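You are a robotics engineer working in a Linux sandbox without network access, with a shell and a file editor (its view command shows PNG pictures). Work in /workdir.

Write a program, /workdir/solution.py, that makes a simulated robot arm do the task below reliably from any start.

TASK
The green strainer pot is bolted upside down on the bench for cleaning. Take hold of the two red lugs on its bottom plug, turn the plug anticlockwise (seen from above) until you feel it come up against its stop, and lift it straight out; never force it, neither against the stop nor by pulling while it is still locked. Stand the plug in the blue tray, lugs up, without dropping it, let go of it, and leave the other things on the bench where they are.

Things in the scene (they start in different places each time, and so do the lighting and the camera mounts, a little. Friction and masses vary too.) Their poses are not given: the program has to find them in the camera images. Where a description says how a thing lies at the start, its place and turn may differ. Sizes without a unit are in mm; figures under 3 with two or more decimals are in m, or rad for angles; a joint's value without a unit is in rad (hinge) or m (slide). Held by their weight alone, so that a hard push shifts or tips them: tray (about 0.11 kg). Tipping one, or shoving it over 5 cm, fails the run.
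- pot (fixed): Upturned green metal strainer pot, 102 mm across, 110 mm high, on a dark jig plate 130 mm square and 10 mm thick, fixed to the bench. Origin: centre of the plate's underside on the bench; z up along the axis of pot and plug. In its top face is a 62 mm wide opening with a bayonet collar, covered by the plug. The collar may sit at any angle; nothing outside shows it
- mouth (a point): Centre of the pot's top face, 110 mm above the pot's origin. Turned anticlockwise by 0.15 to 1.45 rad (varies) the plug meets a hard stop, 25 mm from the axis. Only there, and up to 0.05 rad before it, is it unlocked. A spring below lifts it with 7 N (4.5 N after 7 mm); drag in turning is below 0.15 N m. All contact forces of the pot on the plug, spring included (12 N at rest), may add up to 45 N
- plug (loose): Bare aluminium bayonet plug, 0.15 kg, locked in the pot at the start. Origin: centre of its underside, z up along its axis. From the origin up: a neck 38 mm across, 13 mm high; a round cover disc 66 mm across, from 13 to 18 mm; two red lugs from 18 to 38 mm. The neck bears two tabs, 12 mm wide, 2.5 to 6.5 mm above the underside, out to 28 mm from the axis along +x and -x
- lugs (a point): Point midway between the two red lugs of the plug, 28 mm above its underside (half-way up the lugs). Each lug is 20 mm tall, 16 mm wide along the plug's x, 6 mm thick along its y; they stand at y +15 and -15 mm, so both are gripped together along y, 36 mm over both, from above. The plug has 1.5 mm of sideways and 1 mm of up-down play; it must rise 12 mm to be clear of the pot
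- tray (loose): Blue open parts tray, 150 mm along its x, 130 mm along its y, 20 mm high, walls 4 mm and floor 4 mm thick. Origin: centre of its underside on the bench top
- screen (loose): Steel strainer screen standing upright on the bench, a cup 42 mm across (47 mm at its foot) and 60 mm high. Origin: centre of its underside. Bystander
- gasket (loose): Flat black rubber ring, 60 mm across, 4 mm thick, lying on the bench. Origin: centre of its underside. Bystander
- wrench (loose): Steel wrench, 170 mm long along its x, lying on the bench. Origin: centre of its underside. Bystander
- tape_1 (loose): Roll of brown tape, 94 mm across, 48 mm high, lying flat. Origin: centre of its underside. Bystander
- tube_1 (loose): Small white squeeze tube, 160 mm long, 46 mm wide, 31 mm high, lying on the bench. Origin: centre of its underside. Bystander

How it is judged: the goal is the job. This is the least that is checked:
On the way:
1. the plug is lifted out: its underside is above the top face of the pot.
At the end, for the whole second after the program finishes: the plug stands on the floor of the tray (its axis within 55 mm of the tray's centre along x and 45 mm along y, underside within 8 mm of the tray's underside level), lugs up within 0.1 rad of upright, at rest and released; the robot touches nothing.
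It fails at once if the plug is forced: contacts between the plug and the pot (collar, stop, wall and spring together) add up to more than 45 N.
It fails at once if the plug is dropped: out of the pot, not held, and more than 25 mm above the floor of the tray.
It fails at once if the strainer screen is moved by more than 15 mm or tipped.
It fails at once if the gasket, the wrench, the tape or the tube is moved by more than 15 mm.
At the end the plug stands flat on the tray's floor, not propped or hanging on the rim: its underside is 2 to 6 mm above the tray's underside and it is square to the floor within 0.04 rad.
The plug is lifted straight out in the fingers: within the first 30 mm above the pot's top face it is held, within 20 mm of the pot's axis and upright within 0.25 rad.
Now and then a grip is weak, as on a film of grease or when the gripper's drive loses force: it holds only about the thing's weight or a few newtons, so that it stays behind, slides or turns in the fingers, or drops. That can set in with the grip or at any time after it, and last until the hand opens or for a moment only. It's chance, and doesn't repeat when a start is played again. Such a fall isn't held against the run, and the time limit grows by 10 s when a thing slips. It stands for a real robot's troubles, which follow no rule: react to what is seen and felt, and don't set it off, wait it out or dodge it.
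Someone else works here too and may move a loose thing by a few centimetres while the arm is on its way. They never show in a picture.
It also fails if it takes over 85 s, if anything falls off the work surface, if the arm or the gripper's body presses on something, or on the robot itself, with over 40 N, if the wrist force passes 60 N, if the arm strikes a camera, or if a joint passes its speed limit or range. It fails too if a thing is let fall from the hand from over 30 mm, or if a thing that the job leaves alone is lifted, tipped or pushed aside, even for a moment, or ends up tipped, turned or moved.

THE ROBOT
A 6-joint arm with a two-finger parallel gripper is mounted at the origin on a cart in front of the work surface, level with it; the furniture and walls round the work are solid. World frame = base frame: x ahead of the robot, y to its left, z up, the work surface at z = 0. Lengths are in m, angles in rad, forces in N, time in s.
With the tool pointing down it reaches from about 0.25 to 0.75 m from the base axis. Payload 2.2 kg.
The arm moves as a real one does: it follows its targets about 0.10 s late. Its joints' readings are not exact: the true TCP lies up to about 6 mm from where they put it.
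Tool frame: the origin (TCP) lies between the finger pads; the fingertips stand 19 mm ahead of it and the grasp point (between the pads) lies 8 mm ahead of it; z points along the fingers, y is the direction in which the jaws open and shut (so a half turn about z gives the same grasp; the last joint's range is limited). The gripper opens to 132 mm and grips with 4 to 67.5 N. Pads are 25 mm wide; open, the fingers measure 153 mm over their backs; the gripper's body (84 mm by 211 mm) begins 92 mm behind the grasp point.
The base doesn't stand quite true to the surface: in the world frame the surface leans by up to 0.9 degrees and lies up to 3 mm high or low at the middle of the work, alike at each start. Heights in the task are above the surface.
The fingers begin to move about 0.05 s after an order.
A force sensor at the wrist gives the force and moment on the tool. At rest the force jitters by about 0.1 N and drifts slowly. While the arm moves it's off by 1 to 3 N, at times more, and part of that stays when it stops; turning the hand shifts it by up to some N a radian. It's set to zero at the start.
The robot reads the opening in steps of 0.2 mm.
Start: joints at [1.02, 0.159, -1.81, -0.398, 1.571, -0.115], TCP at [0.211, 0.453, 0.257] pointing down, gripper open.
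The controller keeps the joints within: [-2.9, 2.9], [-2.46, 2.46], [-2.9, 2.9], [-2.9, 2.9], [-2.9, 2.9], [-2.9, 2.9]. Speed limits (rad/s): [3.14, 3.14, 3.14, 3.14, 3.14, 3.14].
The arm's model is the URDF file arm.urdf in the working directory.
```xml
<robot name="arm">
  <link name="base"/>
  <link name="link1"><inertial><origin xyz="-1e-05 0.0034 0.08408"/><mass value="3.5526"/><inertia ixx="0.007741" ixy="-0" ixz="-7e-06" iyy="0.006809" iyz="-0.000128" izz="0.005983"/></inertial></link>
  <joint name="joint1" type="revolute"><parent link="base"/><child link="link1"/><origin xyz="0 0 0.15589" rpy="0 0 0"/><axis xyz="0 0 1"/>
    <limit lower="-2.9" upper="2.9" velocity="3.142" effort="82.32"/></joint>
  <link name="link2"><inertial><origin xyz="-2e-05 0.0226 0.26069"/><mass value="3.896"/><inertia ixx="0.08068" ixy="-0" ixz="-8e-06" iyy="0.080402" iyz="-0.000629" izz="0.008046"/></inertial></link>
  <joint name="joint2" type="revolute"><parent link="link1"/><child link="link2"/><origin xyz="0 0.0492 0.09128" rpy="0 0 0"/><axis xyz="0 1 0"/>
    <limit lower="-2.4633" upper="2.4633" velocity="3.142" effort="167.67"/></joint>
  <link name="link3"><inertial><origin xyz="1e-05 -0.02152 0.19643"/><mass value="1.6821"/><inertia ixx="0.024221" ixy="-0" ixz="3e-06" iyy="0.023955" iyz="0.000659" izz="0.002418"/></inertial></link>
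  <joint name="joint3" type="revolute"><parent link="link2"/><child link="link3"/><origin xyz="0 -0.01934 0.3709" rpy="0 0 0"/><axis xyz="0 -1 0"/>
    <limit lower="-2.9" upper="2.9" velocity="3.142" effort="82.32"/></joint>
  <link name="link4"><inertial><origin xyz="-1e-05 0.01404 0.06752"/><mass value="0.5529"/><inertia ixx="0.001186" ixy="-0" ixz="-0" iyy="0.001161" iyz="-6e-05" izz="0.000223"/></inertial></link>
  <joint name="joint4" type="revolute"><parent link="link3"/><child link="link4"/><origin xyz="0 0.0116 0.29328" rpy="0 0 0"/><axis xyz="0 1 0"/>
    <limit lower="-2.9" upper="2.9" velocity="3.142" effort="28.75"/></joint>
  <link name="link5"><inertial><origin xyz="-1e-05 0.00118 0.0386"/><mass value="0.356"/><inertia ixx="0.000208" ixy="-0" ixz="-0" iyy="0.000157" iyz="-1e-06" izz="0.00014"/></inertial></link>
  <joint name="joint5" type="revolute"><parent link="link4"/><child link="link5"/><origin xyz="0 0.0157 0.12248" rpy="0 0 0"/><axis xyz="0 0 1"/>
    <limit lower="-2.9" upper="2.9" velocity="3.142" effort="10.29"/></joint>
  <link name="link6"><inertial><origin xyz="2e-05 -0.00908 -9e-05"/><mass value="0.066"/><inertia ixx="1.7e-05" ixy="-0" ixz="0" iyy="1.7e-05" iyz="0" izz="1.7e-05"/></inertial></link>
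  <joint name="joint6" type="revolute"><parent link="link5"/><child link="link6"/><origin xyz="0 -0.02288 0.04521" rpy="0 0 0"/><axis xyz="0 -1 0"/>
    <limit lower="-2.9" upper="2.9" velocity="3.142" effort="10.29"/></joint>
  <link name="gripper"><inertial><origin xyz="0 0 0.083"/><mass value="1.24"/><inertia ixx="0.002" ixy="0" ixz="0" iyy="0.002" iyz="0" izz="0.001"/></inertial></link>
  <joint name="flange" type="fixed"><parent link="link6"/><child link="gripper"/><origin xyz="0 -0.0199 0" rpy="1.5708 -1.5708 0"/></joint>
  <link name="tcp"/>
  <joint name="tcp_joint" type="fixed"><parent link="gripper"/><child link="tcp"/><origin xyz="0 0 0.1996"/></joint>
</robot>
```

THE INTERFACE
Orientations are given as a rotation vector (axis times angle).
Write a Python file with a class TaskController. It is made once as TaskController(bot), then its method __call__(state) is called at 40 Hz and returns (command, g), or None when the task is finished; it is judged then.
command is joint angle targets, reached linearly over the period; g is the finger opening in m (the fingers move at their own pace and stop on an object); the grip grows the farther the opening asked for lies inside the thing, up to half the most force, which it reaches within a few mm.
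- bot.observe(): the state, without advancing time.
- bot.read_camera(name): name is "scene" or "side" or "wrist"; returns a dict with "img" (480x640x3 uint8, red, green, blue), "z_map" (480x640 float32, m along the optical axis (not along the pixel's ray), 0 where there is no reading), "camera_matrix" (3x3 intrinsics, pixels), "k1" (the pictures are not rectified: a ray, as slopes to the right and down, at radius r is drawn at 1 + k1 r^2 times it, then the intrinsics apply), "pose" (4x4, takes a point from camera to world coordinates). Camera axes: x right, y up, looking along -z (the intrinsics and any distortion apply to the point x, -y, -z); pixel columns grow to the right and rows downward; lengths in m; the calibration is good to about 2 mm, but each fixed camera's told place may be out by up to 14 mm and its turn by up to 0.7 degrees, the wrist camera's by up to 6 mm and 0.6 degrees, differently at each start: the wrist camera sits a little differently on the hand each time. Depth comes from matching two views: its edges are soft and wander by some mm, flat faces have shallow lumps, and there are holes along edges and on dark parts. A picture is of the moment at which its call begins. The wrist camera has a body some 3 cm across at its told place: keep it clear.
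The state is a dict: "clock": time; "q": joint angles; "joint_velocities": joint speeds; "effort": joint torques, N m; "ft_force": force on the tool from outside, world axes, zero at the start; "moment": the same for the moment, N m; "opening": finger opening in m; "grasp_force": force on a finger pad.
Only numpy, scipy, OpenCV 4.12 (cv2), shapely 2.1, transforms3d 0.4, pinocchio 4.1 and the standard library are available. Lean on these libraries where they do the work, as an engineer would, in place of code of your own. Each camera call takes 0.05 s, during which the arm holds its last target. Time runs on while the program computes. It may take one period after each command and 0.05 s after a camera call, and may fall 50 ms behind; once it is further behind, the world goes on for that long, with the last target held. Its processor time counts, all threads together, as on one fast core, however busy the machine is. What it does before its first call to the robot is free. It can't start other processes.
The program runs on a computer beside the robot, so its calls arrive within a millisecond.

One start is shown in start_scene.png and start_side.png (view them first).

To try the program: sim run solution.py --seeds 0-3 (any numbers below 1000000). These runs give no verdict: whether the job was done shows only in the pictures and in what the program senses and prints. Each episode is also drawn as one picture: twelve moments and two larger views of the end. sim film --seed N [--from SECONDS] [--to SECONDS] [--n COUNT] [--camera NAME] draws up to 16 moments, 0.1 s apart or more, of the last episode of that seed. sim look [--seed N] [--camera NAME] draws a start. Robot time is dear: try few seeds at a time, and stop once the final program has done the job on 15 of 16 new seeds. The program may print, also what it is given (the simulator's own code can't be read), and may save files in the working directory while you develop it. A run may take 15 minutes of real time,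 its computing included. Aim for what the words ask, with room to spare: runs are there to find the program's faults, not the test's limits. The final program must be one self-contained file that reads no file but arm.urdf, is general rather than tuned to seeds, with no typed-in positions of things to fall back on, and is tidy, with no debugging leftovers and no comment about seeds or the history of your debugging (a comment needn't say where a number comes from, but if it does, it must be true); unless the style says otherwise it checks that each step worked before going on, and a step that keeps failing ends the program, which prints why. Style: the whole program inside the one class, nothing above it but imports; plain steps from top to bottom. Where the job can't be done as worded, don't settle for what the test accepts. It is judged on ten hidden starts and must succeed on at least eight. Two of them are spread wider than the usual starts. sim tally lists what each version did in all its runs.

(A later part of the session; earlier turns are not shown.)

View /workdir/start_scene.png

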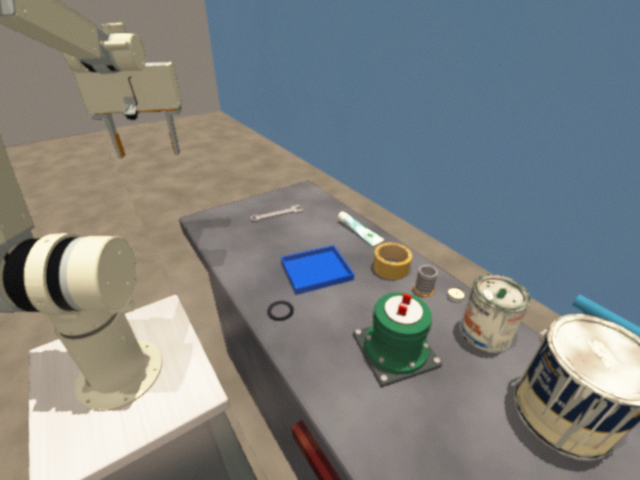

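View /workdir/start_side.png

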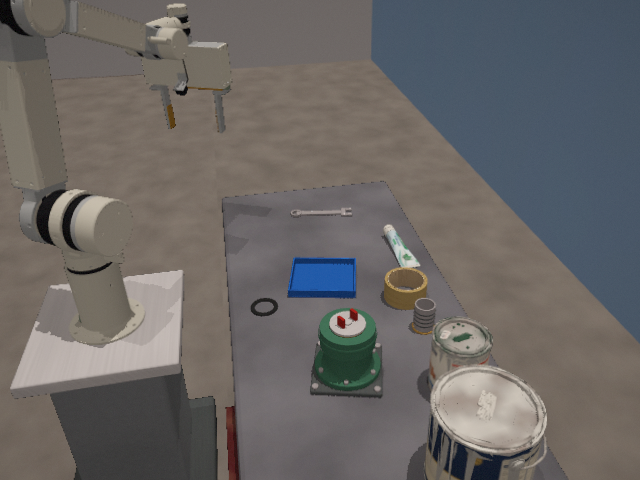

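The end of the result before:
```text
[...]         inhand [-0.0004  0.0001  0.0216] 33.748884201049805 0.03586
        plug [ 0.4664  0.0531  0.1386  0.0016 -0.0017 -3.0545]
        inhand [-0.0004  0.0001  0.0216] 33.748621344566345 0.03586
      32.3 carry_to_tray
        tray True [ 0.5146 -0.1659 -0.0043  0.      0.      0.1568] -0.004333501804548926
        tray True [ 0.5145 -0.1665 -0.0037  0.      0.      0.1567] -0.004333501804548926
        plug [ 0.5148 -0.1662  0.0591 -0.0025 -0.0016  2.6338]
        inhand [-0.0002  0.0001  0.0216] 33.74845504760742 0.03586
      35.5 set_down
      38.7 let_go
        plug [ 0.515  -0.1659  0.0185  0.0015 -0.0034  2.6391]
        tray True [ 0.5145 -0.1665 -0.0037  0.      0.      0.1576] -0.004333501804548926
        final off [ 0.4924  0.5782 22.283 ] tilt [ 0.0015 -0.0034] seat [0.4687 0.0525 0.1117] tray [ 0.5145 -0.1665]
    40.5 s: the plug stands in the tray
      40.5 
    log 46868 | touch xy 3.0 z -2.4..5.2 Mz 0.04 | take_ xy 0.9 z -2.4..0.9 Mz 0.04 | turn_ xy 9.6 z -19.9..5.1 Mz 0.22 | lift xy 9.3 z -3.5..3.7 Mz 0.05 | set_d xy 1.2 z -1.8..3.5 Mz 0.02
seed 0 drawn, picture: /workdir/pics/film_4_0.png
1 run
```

```bash
cd /workdir; python3 -c "import matplotlib" ; cat > dev/pl.py <<'E'
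import sys,pickle,numpy as np
np.set_printoptions(precision=2,suppress=True,linewidth=170,floatmode='fixed')
L=pickle.load(open('dev/log_%s.pkl'%sys.argv[1],'rb'));a,b,k=float(sys.argv[2]),float(sys.argv[3]),int(sys.argv[4])
L0=[l for l in L if l['phase']=='turn_to_stop'][0]['pose']
for l in [l for l in L if a<=l['clock']<=b][::k]:
    print('%.2f'%l['clock'],l['phase'][:5],'cmd',(l['pose']-L0)[:3]*1e3,'%.3f'%(l['pose']-L0)[5],'meas',(l['meas']-L0)[:3]*1e3,'%.3f'%((l['meas']-L0+np.pi)[5]%(2*np.pi)-np.pi),'F',l['w'][:3],'M',l['w'][3:],'%.1f %.1f'%(l['grasp_force'],l['opening']*1e3))
E
python3 dev/pl.py 46868 13 27 14; python3 dev/pl.py 46868 27 32.3 2;python3 dev/pl.py 46868 9 10.8 2
```

View /workdir/pics/film_4_0.png

```text
13.00 take_ cmd [0.00 0.00 4.00] -0.002 meas [ 0.02 -0.20  6.26] -0.002 F [ 0.01 -0.22  0.11] M [ 0.01 -0.00 -0.01] 0.0 48.0
13.35 take_ cmd [0.00 0.00 0.00] -0.002 meas [-0.19 -0.27 -0.24] -0.002 F [-0.18  0.14  0.04] M [-0.01  0.01  0.00] 0.0 48.0
13.70 take_ cmd [0.00 0.00 0.00] -0.002 meas [-0.09 -0.28 -0.26] -0.002 F [ 0.09  0.06 -0.04] M [0.00 0.00 0.00] 0.0 46.2
14.05 take_ cmd [0.00 0.00 0.00] -0.002 meas [-0.07 -0.25 -0.25] -0.002 F [ 0.36  0.37 -0.06] M [ 0.05 -0.12 -0.01] 33.7 35.9
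14.40 take_ cmd [0.00 0.00 0.00] -0.002 meas [-0.08 -0.26 -0.27] -0.003 F [ 0.72  0.24 -0.20] M [ 0.04 -0.11  0.02] 33.7 35.9
14.80 turn_ cmd [0.00 0.00 0.00] 0.030 meas [-0.08 -0.27 -0.25] 0.017 F [ 0.18 -0.15  0.44] M [-0.00  0.00 -0.04] 33.7 35.9
15.15 turn_ cmd [0.00 0.00 0.00] 0.065 meas [-0.08 -0.28 -0.25] 0.053 F [-0.36  0.10  0.28] M [-0.03  0.01 -0.04] 33.7 35.9
15.50 turn_ cmd [0.00 0.00 0.00] 0.100 meas [-0.07 -0.28 -0.25] 0.088 F [ 0.39 -0.39  0.45] M [-0.03  0.01 -0.04] 33.7 35.9
15.85 turn_ cmd [0.00 0.00 0.00] 0.135 meas [-0.08 -0.29 -0.25] 0.123 F [0.33 0.11 0.38] M [-0.02  0.02 -0.03] 33.7 35.9
16.20 turn_ cmd [0.00 0.00 0.00] 0.170 meas [-0.09 -0.28 -0.26] 0.158 F [ 0.39 -0.30 -0.01] M [-0.03 -0.00 -0.04] 33.7 35.9
16.55 turn_ cmd [0.00 0.00 0.00] 0.205 meas [-0.08 -0.28 -0.25] 0.193 F [0.23 0.26 0.28] M [-0.03 -0.00 -0.03] 33.7 35.9
16.90 turn_ cmd [0.00 0.00 0.00] 0.240 meas [-0.07 -0.28 -0.24] 0.228 F [0.94 0.07 0.42] M [-0.03 -0.01 -0.03] 33.7 35.9
17.25 turn_ cmd [0.00 0.00 0.00] 0.275 meas [-0.08 -0.29 -0.25] 0.263 F [-0.02  0.01  0.44] M [-0.02  0.01 -0.02] 33.7 35.9
17.60 turn_ cmd [0.00 0.00 0.00] 0.310 meas [-0.11  0.09 -0.25] 0.299 F [ 0.34 -0.77 -0.35] M [-0.21 -0.00 -0.03] 33.7 35.9
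17.95 turn_ cmd [0.00 0.00 0.00] 0.345 meas [-0.12  0.15 -0.26] 0.334 F [0.33 0.60 0.67] M [-0.03  0.01 -0.03] 33.7 35.9
18.30 turn_ cmd [0.00 0.00 0.00] 0.380 meas [-0.13  0.16 -0.26] 0.369 F [ 0.95 -0.14  0.54] M [-0.03 -0.01 -0.03] 33.7 35.9
18.65 turn_ cmd [0.00 0.00 0.00] 0.415 meas [-0.12  0.16 -0.25] 0.404 F [ 0.30  0.39 -0.03] M [-0.02  0.00 -0.03] 33.7 35.9
19.00 turn_ cmd [0.00 0.00 0.00] 0.450 meas [-0.19  0.15 -0.22] 0.439 F [ 1.32 -0.72 -4.53] M [-0.07 -0.26 -0.06] 33.7 35.9
19.35 turn_ cmd [0.00 0.00 0.00] 0.485 meas [-0.18  0.14 -0.21] 0.474 F [ 1.44 -0.28 -5.00] M [-0.09 -0.25 -0.05] 33.7 35.9
19.70 turn_ cmd [0.00 0.00 0.00] 0.520 meas [-0.18  0.14 -0.21] 0.509 F [ 1.79 -0.16 -4.87] M [-0.10 -0.29 -0.06] 33.7 35.9
20.05 turn_ cmd [ 0.00 -0.00  0.00] 0.555 meas [-0.20  0.14 -0.21] 0.544 F [ 2.62 -0.28 -7.34] M [-0.08 -0.56 -0.06] 33.7 35.9
20.40 turn_ cmd [ 0.07 -0.01  0.00] 0.590 meas [-0.23  0.12 -0.19] 0.579 F [ 2.97 -0.51 -9.35] M [-0.18 -0.61 -0.09] 33.7 35.9
20.75 turn_ cmd [ 0.14 -0.02  0.00] 0.625 meas [-0.23  0.13 -0.19] 0.614 F [ 3.00 -0.43 -9.64] M [-0.19 -0.64 -0.07] 33.7 35.9
21.10 turn_ cmd [ 0.20 -0.03  0.00] 0.660 meas [-0.23  0.12 -0.19] 0.649 F [ 3.38 -0.29 -9.31] M [-0.19 -0.63 -0.09] 33.7 35.9
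21.45 turn_ cmd [ 0.27 -0.03  0.00] 0.695 meas [-0.22  0.11 -0.18] 0.684 F [ 3.29 -0.37 -9.66] M [-0.19 -0.63 -0.08] 33.7 35.9
21.80 turn_ cmd [ 0.29 -0.03  0.00] 0.730 meas [-0.16  0.17 -0.15] 0.719 F [  2.69  -0.35 -13.37] M [-0.25 -0.46 -0.10] 33.7 35.9
22.15 turn_ cmd [ 0.31 -0.04  0.00] 0.765 meas [-0.13  0.18 -0.14] 0.754 F [  1.88   0.08 -14.97] M [-0.17 -0.35 -0.10] 33.7 35.9
22.50 turn_ cmd [ 0.31 -0.04  0.00] 0.800 meas [-0.11  0.20 -0.13] 0.789 F [  1.55   0.21 -15.49] M [-0.12 -0.26 -0.11] 33.7 35.9
22.85 turn_ cmd [ 0.31 -0.04  0.00] 0.835 meas [-0.09  0.20 -0.12] 0.824 F [  1.52   0.69 -16.46] M [-0.08 -0.15 -0.11] 33.7 35.9
23.20 turn_ cmd [ 0.31 -0.04  0.00] 0.870 meas [-0.08  0.21 -0.12] 0.859 F [  0.30   0.69 -16.86] M [-0.04 -0.08 -0.11] 33.7 35.9
23.55 turn_ cmd [ 0.31 -0.04  0.00] 0.905 meas [-0.06  0.22 -0.10] 0.894 F [  0.86   0.76 -17.21] M [-0.02 -0.03 -0.10] 33.7 35.9
23.90 turn_ cmd [ 0.31 -0.04  0.00] 0.940 meas [-0.03  0.22 -0.09] 0.929 F [  0.67   0.85 -17.88] M [-0.03  0.01 -0.10] 33.7 35.9
24.25 turn_ cmd [ 0.31 -0.04  0.00] 0.975 meas [ 0.00  0.18 -0.08] 0.964 F [  0.48   2.05 -17.53] M [ 0.28  0.10 -0.10] 33.7 35.9
24.60 turn_ cmd [ 0.31 -0.03  0.00] 1.010 meas [ 0.04  0.01 -0.06] 0.999 F [  0.39   1.85 -17.26] M [ 0.20  0.02 -0.10] 33.7 35.9
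24.95 turn_ cmd [ 0.31 -0.03  0.00] 1.045 meas [ 0.12 -0.04 -0.02] 1.033 F [  0.23   0.81 -19.19] M [-0.01  0.09 -0.11] 33.7 35.9
25.30 turn_ cmd [ 0.31 -0.03  0.00] 1.080 meas [ 0.21 -0.05  0.03] 1.068 F [ -0.56   0.41 -19.51] M [-0.06  0.26 -0.10] 33.7 35.9
25.65 turn_ cmd [ 0.31 -0.03  0.00] 1.115 meas [ 0.28 -0.10  0.08] 1.103 F [ -0.17   0.90 -19.01] M [ 0.03  0.20 -0.11] 33.7 35.9
26.00 turn_ cmd [ 0.31 -0.03  0.00] 1.150 meas [ 0.45 -0.18  0.23] 1.138 F [ -1.71   0.62 -17.57] M [-0.03  0.57 -0.08] 33.7 35.9
26.35 turn_ cmd [ 0.30 -0.03  0.00] 1.185 meas [ 0.72 -0.24  0.45] 1.174 F [ -1.94  -0.17 -14.37] M [-0.13  0.70 -0.09] 33.7 35.9
26.70 turn_ cmd [ 0.27 -0.03  0.00] 1.220 meas [ 1.52 -0.43  1.10] 1.209 F [-1.88 -1.10 -8.33] M [-0.44  0.77  0.02] 33.7 35.9
27.00 turn_ cmd [ 0.15 -0.00  0.00] 1.250 meas [ 3.26 -0.12  2.49] 1.239 F [-7.16  3.17  4.61] M [0.62 1.83 0.07] 33.8 35.9
27.05 turn_ cmd [0.11 0.01 0.00] 1.255 meas [ 3.27 -0.11  2.49] 1.244 F [-6.72  2.99  4.22] M [0.64 1.77 0.04] 33.8 35.9
27.10 turn_ cmd [0.08 0.03 0.00] 1.260 meas [ 3.26 -0.09  2.49] 1.249 F [-5.90  3.29  3.79] M [0.63 1.74 0.02] 33.8 35.9
27.15 turn_ cmd [0.05 0.05 0.00] 1.265 meas [ 3.26 -0.08  2.49] 1.254 F [-6.11  3.00  3.88] M [ 0.64  1.72 -0.00] 33.8 35.9
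27.20 turn_ cmd [0.01 0.06 0.00] 1.270 meas [ 3.27 -0.08  2.49] 1.259 F [-6.64  3.03  3.99] M [0.66 1.71 0.00] 33.8 35.9
27.25 turn_ cmd [-0.02  0.08  0.00] 1.275 meas [ 3.26 -0.09  2.49] 1.263 F [-6.10  2.99  3.46] M [ 0.66  1.72 -0.01] 33.8 35.9
27.30 turn_ cmd [-0.05  0.10  0.00] 1.280 meas [ 3.26 -0.09  2.49] 1.268 F [-5.92  3.13  3.32] M [ 0.65  1.72 -0.02] 33.8 35.9
27.35 turn_ cmd [-0.08  0.12  0.00] 1.285 meas [ 3.26 -0.09  2.49] 1.273 F [-6.20  3.25  3.49] M [ 0.64  1.72 -0.01] 33.8 35.9
27.40 turn_ cmd [-0.12  0.13  0.00] 1.290 meas [ 3.27 -0.08  2.49] 1.278 F [-6.19  3.14  3.94] M [0.66 1.73 0.00] 33.8 35.9
27.45 turn_ cmd [-0.15  0.15  0.00] 1.295 meas [ 3.27 -0.10  2.48] 1.283 F [-6.31  3.18  4.14] M [ 0.64  1.73 -0.01] 33.8 35.9
27.50 turn_ cmd [-0.18  0.17  0.00] 1.300 meas [ 3.27 -0.09  2.48] 1.288 F [-6.24  3.60  4.20] M [ 0.65  1.75 -0.02] 33.8 35.9
27.55 turn_ cmd [-0.22  0.19  0.00] 1.305 meas [ 3.26 -0.08  2.49] 1.293 F [-6.39  3.45  3.70] M [ 0.65  1.74 -0.01] 33.8 35.9
27.60 turn_ cmd [-0.25  0.21  0.00] 1.310 meas [ 3.26 -0.08  2.48] 1.298 F [-6.47  3.32  4.08] M [ 0.65  1.75 -0.00] 33.8 35.9
27.65 turn_ cmd [-0.29  0.23  0.00] 1.315 meas [ 3.27 -0.09  2.49] 1.303 F [-6.54  3.16  3.95] M [ 0.66  1.76 -0.01] 33.8 35.9
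27.70 turn_ cmd [-0.32  0.24  0.00] 1.320 meas [ 3.26 -0.07  2.48] 1.308 F [-6.47  3.16  3.68] M [ 0.65  1.75 -0.01] 33.8 35.9
27.75 turn_ cmd [-0.36  0.26  0.00] 1.325 meas [ 3.27 -0.08  2.48] 1.313 F [-6.59  3.13  4.00] M [ 0.66  1.76 -0.00] 33.8 35.9
27.80 turn_ cmd [-0.40  0.28  0.00] 1.330 meas [ 3.26 -0.08  2.48] 1.318 F [-6.36  3.47  3.93] M [ 0.65  1.77 -0.01] 33.8 35.9
27.85 turn_ cmd [-0.43  0.30  0.00] 1.335 meas [ 3.26 -0.08  2.49] 1.323 F [-6.96  3.26  3.91] M [ 0.66  1.76 -0.01] 33.8 35.9
27.90 turn_ cmd [-0.47  0.31  0.00] 1.340 meas [ 3.27 -0.08  2.49] 1.328 F [-6.42  2.98  3.85] M [ 0.67  1.77 -0.01] 33.8 35.9
27.95 turn_ cmd [-0.50  0.33  0.00] 1.345 meas [ 3.26 -0.07  2.48] 1.333 F [-6.56  2.95  4.10] M [ 0.65  1.77 -0.01] 33.8 35.9
28.00 turn_ cmd [-0.54  0.35  0.00] 1.350 meas [ 3.26 -0.08  2.48] 1.338 F [-6.50  3.32  4.00] M [ 0.67  1.78 -0.01] 33.8 35.9
28.05 turn_ cmd [-0.58  0.37  0.00] 1.355 meas [ 3.26 -0.09  2.48] 1.343 F [-6.69  3.15  4.31] M [ 0.64  1.79 -0.02] 33.8 35.9
28.10 turn_ cmd [-0.61  0.38  0.00] 1.360 meas [ 3.25 -0.12  2.47] 1.348 F [-6.61  2.56  4.23] M [ 0.50  1.87 -0.06] 33.8 35.9
28.15 turn_ cmd [-0.65  0.39  0.00] 1.365 meas [ 3.23 -0.15  2.46] 1.353 F [-7.02  1.86  3.62] M [ 0.29  1.98 -0.09] 33.8 35.9
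28.20 turn_ cmd [-0.70  0.40  0.00] 1.370 meas [ 3.23 -0.21  2.47] 1.357 F [-8.29  0.89  4.20] M [ 0.04  2.13 -0.12] 33.8 35.9
28.25 turn_ cmd [-0.75  0.40  0.00] 1.375 meas [ 3.21 -0.26  2.45] 1.362 F [-8.87 -0.22  4.36] M [-0.19  2.30 -0.17] 33.8 35.9
28.30 turn_ cmd [-0.63  0.39  0.00] 1.362 meas [ 3.19 -0.30  2.43] 1.367 F [-9.53 -0.61  5.06] M [-0.40  2.45 -0.21] 33.8 35.9
28.35 turn_ cmd [-0.63  0.39  0.00] 1.362 meas [ 3.20 -0.31  2.43] 1.368 F [-9.51 -1.23  4.84] M [-0.44  2.45 -0.22] 33.8 35.9
28.40 turn_ cmd [-0.63  0.39  0.00] 1.362 meas [ 3.20 -0.31  2.44] 1.367 F [-9.40 -1.05  4.98] M [-0.42  2.42 -0.16] 33.8 35.9
28.45 turn_ cmd [-0.63  0.39  0.00] 1.362 meas [ 3.20 -0.29  2.44] 1.366 F [-9.34 -0.77  4.75] M [-0.38  2.39 -0.15] 33.8 35.9
28.50 turn_ cmd [-0.63  0.39  0.00] 1.362 meas [ 3.20 -0.29  2.44] 1.365 F [-9.12 -1.00  4.61] M [-0.36  2.37 -0.13] 33.8 35.9
28.55 turn_ cmd [-0.68  0.38  0.00] 1.357 meas [ 3.20 -0.29  2.44] 1.365 F [-8.86 -0.67  4.47] M [-0.36  2.36 -0.14] 33.8 35.9
28.60 turn_ cmd [-0.73  0.38  0.00] 1.352 meas [ 3.20 -0.28  2.43] 1.364 F [-8.54 -0.44  4.27] M [-0.30  2.31 -0.11] 33.8 35.9
28.65 turn_ cmd [-0.78  0.38  0.00] 1.347 meas [ 3.23 -0.24  2.45] 1.360 F [-7.84 -0.03  4.28] M [-0.14  2.19 -0.07] 33.8 35.9
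28.70 turn_ cmd [-0.82  0.38  0.00] 1.342 meas [ 3.22 -0.20  2.45] 1.356 F [-7.29  1.03  4.02] M [ 0.07  2.01 -0.04] 33.8 35.9
28.75 turn_ cmd [-0.86  0.39  0.00] 1.342 meas [ 3.24 -0.15  2.45] 1.352 F [-6.99  1.96  3.34] M [ 0.33  1.80 -0.00] 33.8 35.9
28.80 turn_ cmd [-0.89  0.41  0.00] 1.342 meas [ 3.25 -0.12  2.47] 1.348 F [-6.08  2.62  3.35] M [0.50 1.71 0.02] 33.8 35.9
28.85 lift cmd [-0.92  0.42  0.05] 1.342 meas [ 3.26 -0.10  2.48] 1.346 F [-5.99  2.99  3.15] M [0.57 1.68 0.03] 33.8 35.9
28.95 lift cmd [-0.96  0.44  0.15] 1.342 meas [ 3.26 -0.10  2.48] 1.345 F [-5.99  3.25  3.23] M [0.59 1.67 0.03] 33.8 35.9
29.00 lift cmd [-0.99  0.46  0.25] 1.342 meas [ 3.26 -0.10  2.48] 1.345 F [-5.83  3.17  3.38] M [0.59 1.68 0.03] 33.8 35.9
29.05 lift cmd [-1.02  0.48  0.35] 1.342 meas [ 3.26 -0.09  2.47] 1.345 F [-6.38  3.36  3.37] M [0.60 1.67 0.03] 33.8 35.9
29.10 lift cmd [-1.05  0.49  0.45] 1.342 meas [ 3.25 -0.09  2.48] 1.345 F [-6.30  3.17  3.40] M [0.60 1.68 0.04] 33.8 35.9
29.15 lift cmd [-1.09  0.51  0.55] 1.342 meas [ 3.26 -0.11  2.47] 1.345 F [-5.99  3.10  3.25] M [0.60 1.67 0.04] 33.8 35.9
29.20 lift cmd [-1.12  0.53  0.65] 1.342 meas [ 3.26 -0.10  2.48] 1.345 F [-6.04  3.06  3.47] M [0.60 1.66 0.04] 33.8 35.9
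29.25 lift cmd [-1.15  0.54  0.75] 1.342 meas [ 3.26 -0.09  2.48] 1.345 F [-6.37  3.42  3.35] M [0.60 1.68 0.04] 33.8 35.9
29.30 lift cmd [-1.18  0.56  0.85] 1.342 meas [ 3.27 -0.09  2.49] 1.345 F [-5.95  3.28  3.10] M [0.60 1.66 0.04] 33.8 35.9
29.35 lift cmd [-1.22  0.58  0.95] 1.342 meas [ 3.27 -0.10  2.49] 1.345 F [-5.96  3.33  3.67] M [0.62 1.67 0.04] 33.8 35.9
29.40 lift cmd [-1.25  0.59  1.05] 1.342 meas [ 3.26 -0.09  2.48] 1.345 F [-5.99  3.12  3.36] M [0.60 1.67 0.04] 33.8 35.9
29.45 lift cmd [-1.28  0.61  1.15] 1.342 meas [ 3.25 -0.09  2.48] 1.345 F [-6.26  3.36  3.30] M [0.60 1.67 0.03] 33.8 35.9
29.50 lift cmd [-1.31  0.63  1.25] 1.342 meas [ 3.25 -0.08  2.47] 1.345 F [-6.04  3.52  3.49] M [0.61 1.67 0.03] 33.8 35.9
29.55 lift cmd [-1.34  0.65  1.35] 1.342 meas [ 3.26 -0.09  2.47] 1.345 F [-6.07  3.22  3.19] M [0.60 1.67 0.03] 33.8 35.9
29.60 lift cmd [-1.38  0.66  1.45] 1.342 meas [ 3.26 -0.08  2.48] 1.345 F [-5.98  3.17  3.28] M [0.61 1.66 0.03] 33.8 35.9
29.65 lift cmd [-1.41  0.68  1.55] 1.342 meas [ 3.27 -0.09  2.48] 1.345 F [-5.94  3.26  3.08] M [0.61 1.65 0.05] 33.8 35.9
29.70 lift cmd [-1.44  0.70  1.65] 1.342 meas [ 3.26 -0.09  2.48] 1.345 F [-5.96  3.20  3.08] M [0.61 1.67 0.04] 33.8 35.9
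29.75 lift cmd [-1.47  0.72  1.75] 1.342 meas [ 3.26 -0.09  2.48] 1.345 F [-5.84  3.42  3.27] M [0.62 1.66 0.04] 33.8 35.9
29.80 lift cmd [-1.50  0.73  1.85] 1.342 meas [ 3.26 -0.09  2.48] 1.345 F [-6.21  3.14  3.42] M [0.61 1.66 0.03] 33.8 35.9
29.85 lift cmd [-1.54  0.75  1.95] 1.342 meas [ 3.26 -0.09  2.48] 1.345 F [-5.81  3.46  3.16] M [0.62 1.66 0.03] 33.8 35.9
29.90 lift cmd [-1.57  0.77  2.00] 1.342 meas [ 3.26 -0.08  2.47] 1.345 F [-6.04  3.37  3.17] M [0.62 1.65 0.03] 33.8 35.9
29.95 lift cmd [-1.60  0.79  2.00] 1.342 meas [ 3.26 -0.08  2.48] 1.345 F [-6.07  3.21  3.11] M [0.61 1.65 0.03] 33.8 35.9
30.00 lift cmd [-1.63  0.80  2.00] 1.342 meas [ 3.25 -0.08  2.47] 1.345 F [-6.03  3.24  3.13] M [0.62 1.66 0.03] 33.8 35.9
30.10 lift cmd [-1.66  0.82  2.40] 1.342 meas [ 3.23 -0.09  2.46] 1.345 F [-4.91  3.10  3.60] M [0.60 1.41 0.04] 33.8 35.9
30.15 lift cmd [-1.68  0.84  2.80] 1.342 meas [ 3.22 -0.10  2.55] 1.345 F [-4.87  2.82  2.48] M [0.59 1.32 0.01] 33.8 35.9
30.20 lift cmd [-1.70  0.85  3.20] 1.342 meas [ 3.17 -0.10  2.85] 1.344 F [-3.31  2.74  2.47] M [0.57 1.01 0.01] 33.8 35.9
30.25 lift cmd [-1.70  0.86  3.60] 1.342 meas [ 3.03 -0.11  3.34] 1.344 F [-0.95  2.60  2.47] M [0.46 0.39 0.01] 33.8 35.9
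30.30 lift cmd [-1.70  0.86  4.00] 1.342 meas [ 2.83 -0.16  4.06] 1.343 F [1.52 1.26 2.99] M [ 0.18 -0.13  0.00] 33.8 35.9
30.35 lift cmd [-1.70  0.86  4.40] 1.342 meas [ 2.48 -0.17  4.77] 1.343 F [1.83 0.81 2.49] M [ 0.02 -0.23 -0.00] 33.8 35.9
30.40 lift cmd [-1.70  0.86  4.80] 1.342 meas [ 1.87 -0.16  5.21] 1.342 F [1.78 0.74 2.79] M [ 0.04 -0.22  0.00] 33.8 35.9
30.45 lift cmd [-1.70  0.86  5.20] 1.342 meas [ 1.28 -0.14  5.54] 1.342 F [1.39 0.62 2.50] M [ 0.03 -0.22  0.00] 33.8 35.9
30.50 lift cmd [-1.70  0.86  5.60] 1.342 meas [ 0.77 -0.12  5.82] 1.342 F [1.59 0.86 2.48] M [ 0.04 -0.21  0.00] 33.8 35.9
30.55 lift cmd [-1.70  0.86  6.00] 1.342 meas [ 0.29 -0.12  6.05] 1.341 F [1.36 0.17 2.43] M [ 0.03 -0.20  0.00] 33.8 35.9
30.60 lift cmd [-1.70  0.86  6.40] 1.342 meas [-0.15 -0.10  6.24] 1.341 F [1.67 0.41 1.64] M [ 0.03 -0.19  0.01] 33.7 35.9
30.65 lift cmd [-1.69  0.86  6.80] 1.342 meas [-0.62 -0.13  6.30] 1.341 F [ 4.36  0.01 -1.91] M [-0.12 -1.03 -0.01] 33.7 35.9
30.70 lift cmd [-1.66  0.85  7.20] 1.342 meas [-0.74 -0.13  6.55] 1.341 F [ 6.25  0.03 -2.81] M [-0.20 -1.55 -0.01] 33.7 35.9
30.75 lift cmd [-1.62  0.85  7.60] 1.342 meas [-0.83 -0.14  6.85] 1.341 F [ 7.49  0.05 -3.04] M [-0.21 -1.94 -0.01] 33.7 35.9
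30.80 lift cmd [-1.57  0.85  8.00] 1.342 meas [-0.92 -0.14  7.16] 1.341 F [ 8.96 -0.22 -3.47] M [-0.24 -2.24 -0.02] 33.7 35.9
30.85 lift cmd [-1.52  0.85  8.40] 1.342 meas [-0.91 -0.14  7.56] 1.341 F [ 8.89  0.01 -3.09] M [-0.23 -2.14 -0.02] 33.7 35.9
30.90 lift cmd [-1.47  0.85  8.80] 1.342 meas [-0.90 -0.13  7.94] 1.341 F [ 8.34 -0.42 -3.04] M [-0.24 -2.07 -0.02] 33.7 35.9
30.95 lift cmd [-1.43  0.85  9.20] 1.342 meas [-0.90 -0.12  8.31] 1.341 F [ 7.97 -0.42 -2.61] M [-0.22 -2.02 -0.02] 33.7 35.9
31.00 lift cmd [-1.38  0.85  9.60] 1.342 meas [-0.92 -0.12  8.65] 1.341 F [ 7.88 -0.37 -2.93] M [-0.25 -2.00 -0.03] 33.7 35.9
31.05 lift cmd [-1.34  0.84 10.00] 1.342 meas [-0.92 -0.10  9.00] 1.341 F [ 7.83 -0.14 -3.34] M [-0.24 -1.96 -0.01] 33.7 35.9
31.10 lift cmd [-1.30  0.84 10.40] 1.342 meas [-0.93 -0.11  9.36] 1.341 F [ 7.67 -0.34 -2.73] M [-0.23 -1.92 -0.02] 33.7 35.9
31.15 lift cmd [-1.25  0.84 10.80] 1.342 meas [-0.95 -0.10  9.72] 1.341 F [ 7.57 -0.28 -2.92] M [-0.22 -1.88 -0.02] 33.7 35.9
31.20 lift cmd [-1.21  0.84 11.20] 1.342 meas [-0.97 -0.10 10.06] 1.341 F [ 7.45 -0.06 -2.89] M [-0.20 -1.81 -0.02] 33.7 35.9
31.25 lift cmd [-1.17  0.84 11.60] 1.342 meas [-1.02 -0.09 10.40] 1.341 F [ 7.49  0.00 -3.49] M [-0.19 -1.74 -0.01] 33.7 35.9
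31.30 lift cmd [-1.13  0.84 12.00] 1.342 meas [-1.07 -0.06 10.73] 1.341 F [ 6.75  0.19 -2.81] M [-0.20 -1.64 -0.03] 33.7 35.9
31.35 lift cmd [-1.12  0.84 12.40] 1.342 meas [-1.41  0.01 10.90] 1.341 F [-0.30  1.24  2.75] M [0.14 0.13 0.01] 33.8 35.9
31.40 lift cmd [-1.12  0.84 12.80] 1.342 meas [-1.86 -0.01 11.08] 1.341 F [0.92 0.66 1.08] M [ 0.06 -0.12 -0.00] 33.7 35.9
31.45 lift cmd [-1.12  0.84 13.20] 1.342 meas [-2.36  0.01 11.11] 1.341 F [ 0.42  0.61 -0.30] M [ 0.02 -0.05 -0.00] 33.7 35.9
31.50 lift cmd [-1.12  0.84 13.60] 1.342 meas [-2.67  0.01 11.21] 1.341 F [ 0.24  0.95 -1.72] M [ 0.04 -0.02  0.00] 33.7 35.9
31.55 lift cmd [-1.12  0.84 14.00] 1.342 meas [-2.66  0.02 11.57] 1.341 F [ 0.50  0.72 -1.57] M [ 0.04 -0.02  0.00] 33.7 35.9
31.60 lift cmd [-1.12  0.84 14.00] 1.342 meas [-2.38  0.02 12.19] 1.341 F [ 0.36  0.39 -1.66] M [ 0.05 -0.02  0.00] 33.7 35.9
31.65 lift cmd [-1.12  0.84 14.00] 1.342 meas [-1.99  0.03 12.88] 1.341 F [ 0.61  0.79 -1.46] M [ 0.05 -0.04  0.00] 33.7 35.9
31.70 lift cmd [-1.12  0.84 14.75] 1.342 meas [-1.65  0.04 13.39] 1.341 F [ 0.73  0.39 -1.55] M [-0.03 -0.05  0.01] 33.7 35.9
31.80 lift cmd [-1.12  0.84 16.25] 1.342 meas [-1.48  0.52 13.68] 1.342 F [ 0.71  0.65 -1.68] M [ 0.04 -0.04 -0.00] 33.7 35.9
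31.85 lift cmd [-1.12  0.84 17.75] 1.342 meas [-1.69  0.67 14.00] 1.342 F [ 0.41  1.49 -2.05] M [ 0.05 -0.03  0.00] 33.7 35.9
31.90 lift cmd [-1.12  0.84 19.25] 1.342 meas [-1.79  0.77 15.06] 1.343 F [ 0.31  0.77 -2.56] M [ 0.04 -0.03  0.01] 33.7 35.9
31.95 lift cmd [-1.12  0.84 20.75] 1.342 meas [-1.58  0.82 16.73] 1.343 F [-0.25  0.89 -2.09] M [ 0.04 -0.02  0.00] 33.7 35.9
32.00 lift cmd [-1.12  0.84 22.25] 1.342 meas [-1.31  0.87 18.57] 1.343 F [ 0.45  0.82 -1.77] M [ 0.06 -0.05 -0.00] 33.7 35.9
32.05 lift cmd [-1.12  0.84 23.75] 1.342 meas [-1.14  0.89 20.32] 1.343 F [ 0.53  1.16 -1.29] M [ 0.04 -0.02  0.00] 33.7 35.9
32.10 lift cmd [-1.12  0.84 25.25] 1.342 meas [-1.10  0.91 21.94] 1.343 F [ 0.37  0.85 -1.79] M [ 0.05 -0.02 -0.00] 33.7 35.9
32.15 lift cmd [-1.12  0.84 26.00] 1.342 meas [-1.11  0.92 23.45] 1.343 F [ 0.36  0.84 -1.24] M [ 0.04 -0.03 -0.00] 33.7 35.9
32.20 lift cmd [-1.12  0.84 26.00] 1.342 meas [-1.11  0.94 24.93] 1.343 F [ 0.40  0.75 -1.68] M [0.04 0.00 0.00] 33.7 35.9
32.25 lift cmd [-1.12  0.84 26.00] 1.342 meas [-0.90  0.96 26.11] 1.343 F [ 0.86  0.88 -1.79] M [ 0.04 -0.02  0.01] 33.7 35.9
9.00 touch cmd [1.13 0.21 2.67] -0.010 meas [1.13 0.16 3.23] -0.010 F [-0.21 -0.38  0.15] M [-0.00  0.01 -0.00] 0.0 48.0
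9.05 touch cmd [1.13 0.21 2.42] -0.010 meas [1.13 0.16 2.98] -0.010 F [-0.42 -0.57 -0.03] M [-0.01  0.01 -0.02] 0.0 48.0
9.10 touch cmd [1.13 0.21 2.17] -0.010 meas [1.14 0.16 2.73] -0.010 F [-0.36 -0.14 -0.02] M [-0.01  0.01 -0.02] 0.0 48.0
9.15 touch cmd [1.13 0.21 1.92] -0.010 meas [1.14 0.15 2.49] -0.010 F [-0.08 -0.30  0.05] M [-0.00  0.01 -0.01] 0.0 48.0
9.20 touch cmd [1.13 0.21 1.67] -0.010 meas [1.14 0.14 2.23] -0.010 F [-0.12 -0.41 -0.10] M [-0.00  0.01 -0.00] 0.0 48.0
9.25 touch cmd [1.13 0.21 1.42] -0.010 meas [1.14 0.14 1.99] -0.010 F [-0.21 -0.20  0.20] M [-0.00  0.01  0.01] 0.0 48.0
9.30 touch cmd [1.13 0.21 1.17] -0.010 meas [1.14 0.14 1.74] -0.010 F [-0.09 -0.35  0.02] M [-0.01 -0.00 -0.00] 0.0 48.0
9.35 touch cmd [1.13 0.21 0.92] -0.010 meas [1.13 0.14 1.47] -0.010 F [ 0.13 -0.24 -0.01] M [-0.00  0.00 -0.01] 0.0 48.0
9.40 touch cmd [1.13 0.21 0.67] -0.010 meas [1.15 0.13 1.25] -0.010 F [-0.09 -0.26  0.16] M [-0.01 -0.00 -0.00] 0.0 48.0
9.45 touch cmd [1.13 0.21 0.42] -0.010 meas [1.13 0.12 0.98] -0.010 F [-0.09 -0.15  0.03] M [-0.00  0.01 -0.00] 0.0 48.0
9.50 touch cmd [1.13 0.21 0.17] -0.010 meas [1.14 0.13 0.73] -0.010 F [-0.30 -0.22 -0.14] M [ 0.00 -0.00 -0.00] 0.0 48.0
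9.55 touch cmd [ 1.13  0.21 -0.08] -0.010 meas [1.13 0.13 0.49] -0.010 F [ 0.01 -0.20 -0.09] M [-0.00  0.00 -0.00] 0.0 48.0
9.60 touch cmd [ 1.13  0.21 -0.33] -0.010 meas [1.14 0.13 0.24] -0.010 F [ 0.18 -0.40  0.35] M [-0.00  0.01 -0.01] 0.0 48.0
9.65 touch cmd [ 1.13  0.21 -0.58] -0.010 meas [ 1.15  0.12 -0.01] -0.010 F [ 0.00 -0.62  0.18] M [-0.02  0.00 -0.00] 0.0 48.0
9.70 touch cmd [ 1.13  0.21 -0.83] -0.010 meas [ 1.15  0.11 -0.25] -0.010 F [-0.09 -0.37  0.06] M [-0.01  0.01 -0.01] 0.0 48.0
9.75 touch cmd [ 1.13  0.21 -1.08] -0.010 meas [ 1.15  0.12 -0.51] -0.011 F [-0.26 -0.72 -0.01] M [-0.03  0.01 -0.00] 0.0 48.0
9.80 touch cmd [ 1.13  0.21 -1.33] -0.010 meas [ 1.14  0.18 -0.76] -0.011 F [-0.08 -0.14 -0.05] M [-0.02 -0.00 -0.01] 0.0 48.0
9.85 touch cmd [ 1.13  0.21 -1.58] -0.010 meas [ 1.15  0.19 -1.01] -0.011 F [ 0.07 -0.25  0.35] M [-0.01  0.01 -0.00] 0.0 48.0
9.90 touch cmd [ 1.13  0.21 -1.83] -0.010 meas [ 1.15  0.19 -1.26] -0.011 F [-0.34 -0.08 -0.06] M [-0.01  0.00 -0.01] 0.0 48.0
9.95 touch cmd [ 1.13  0.21 -2.08] -0.010 meas [ 1.15  0.19 -1.51] -0.011 F [-0.13 -0.20  0.20] M [-0.02 -0.00 -0.00] 0.0 48.0
10.00 touch cmd [ 1.13  0.21 -2.33] -0.010 meas [ 1.14  0.19 -1.77] -0.011 F [-0.04 -0.25 -0.01] M [-0.02  0.00  0.00] 0.0 48.0
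10.05 touch cmd [ 1.13  0.21 -2.58] -0.010 meas [ 1.14  0.19 -2.02] -0.011 F [-0.29 -0.14 -0.11] M [-0.01 -0.00 -0.01] 0.0 48.0
10.10 touch cmd [ 1.13  0.21 -2.83] -0.010 meas [ 1.15  0.18 -2.26] -0.011 F [-0.05 -0.29  0.19] M [-0.01 -0.01  0.00] 0.0 48.0
10.15 touch cmd [ 1.13  0.21 -3.08] -0.010 meas [ 1.15  0.18 -2.52] -0.011 F [ 0.01  0.08 -0.13] M [ 0.00 -0.01 -0.00] 0.0 48.0
10.20 touch cmd [ 1.13  0.21 -3.33] -0.010 meas [ 1.15  0.24 -2.77] -0.011 F [-0.14 -0.25 -0.06] M [-0.02  0.00  0.00] 0.0 48.0
10.25 touch cmd [ 1.13  0.21 -3.58] -0.010 meas [ 1.11  0.46 -3.02] -0.010 F [-0.57 -0.04  0.24] M [0.00 0.00 0.00] 0.0 48.0
10.30 touch cmd [ 1.13  0.21 -3.08] -0.010 meas [ 1.15  0.55 -3.21] -0.010 F [-1.81 -0.91  3.43] M [-0.10  0.46 -0.01] 1.7 48.0
10.35 touch cmd [ 1.13  0.21 -3.08] -0.010 meas [ 1.31  0.60 -3.21] -0.010 F [-1.61 -0.67  3.39] M [-0.09  0.44 -0.00] 1.7 48.0
10.40 touch cmd [ 1.13  0.21 -3.08] -0.010 meas [ 1.31  0.60 -3.21] -0.010 F [-1.61 -0.47  3.13] M [-0.08  0.39 -0.01] 1.5 48.0
10.45 touch cmd [ 1.13  0.21 -3.08] -0.010 meas [ 1.31  0.59 -3.21] -0.010 F [-1.54 -0.45  3.09] M [-0.08  0.39 -0.00] 1.6 48.0
10.50 touch cmd [ 1.13  0.21 -3.08] -0.010 meas [ 1.30  0.60 -3.22] -0.010 F [-1.48 -0.40  3.32] M [-0.08  0.40 -0.01] 1.6 48.0
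10.55 touch cmd [ 1.13  0.21 -3.08] -0.010 meas [ 1.31  0.60 -3.21] -0.010 F [-1.41 -0.38  3.18] M [-0.08  0.39 -0.01] 1.6 48.0
10.60 touch cmd [ 1.13  0.21 -2.67] -0.010 meas [ 1.30  0.59 -3.22] -0.010 F [-1.27 -0.42  3.47] M [-0.09  0.39  0.01] 1.6 48.0
10.65 touch cmd [ 1.13  0.21 -0.40] -0.010 meas [ 1.30  0.60 -3.23] -0.010 F [-1.47 -0.39  3.30] M [-0.08  0.40 -0.01] 1.6 48.0
10.70 touch cmd [1.13 0.21 4.27] -0.010 meas [ 1.31  0.59 -3.21] -0.010 F [-0.56 -0.51  3.39] M [-0.08  0.19 -0.00] 1.6 48.0
10.75 touch cmd [ 1.13  0.21 10.81] -0.010 meas [ 0.48  0.61 -3.24] -0.010 F [ 1.23 -0.84  4.43] M [ 0.01 -0.45 -0.01] 2.5 48.0
10.80 touch cmd [ 1.13  0.21 18.04] -0.010 meas [-2.06  0.68 -2.21] -0.010 F [-1.15 -1.26 -1.63] M [ 0.00  0.01 -0.01] 0.0 48.0
Traceback (most recent call last):
  File "<string>", line 1, in <module>
    import matplotlib
ModuleNotFoundError: No module named 'matplotlib'
```

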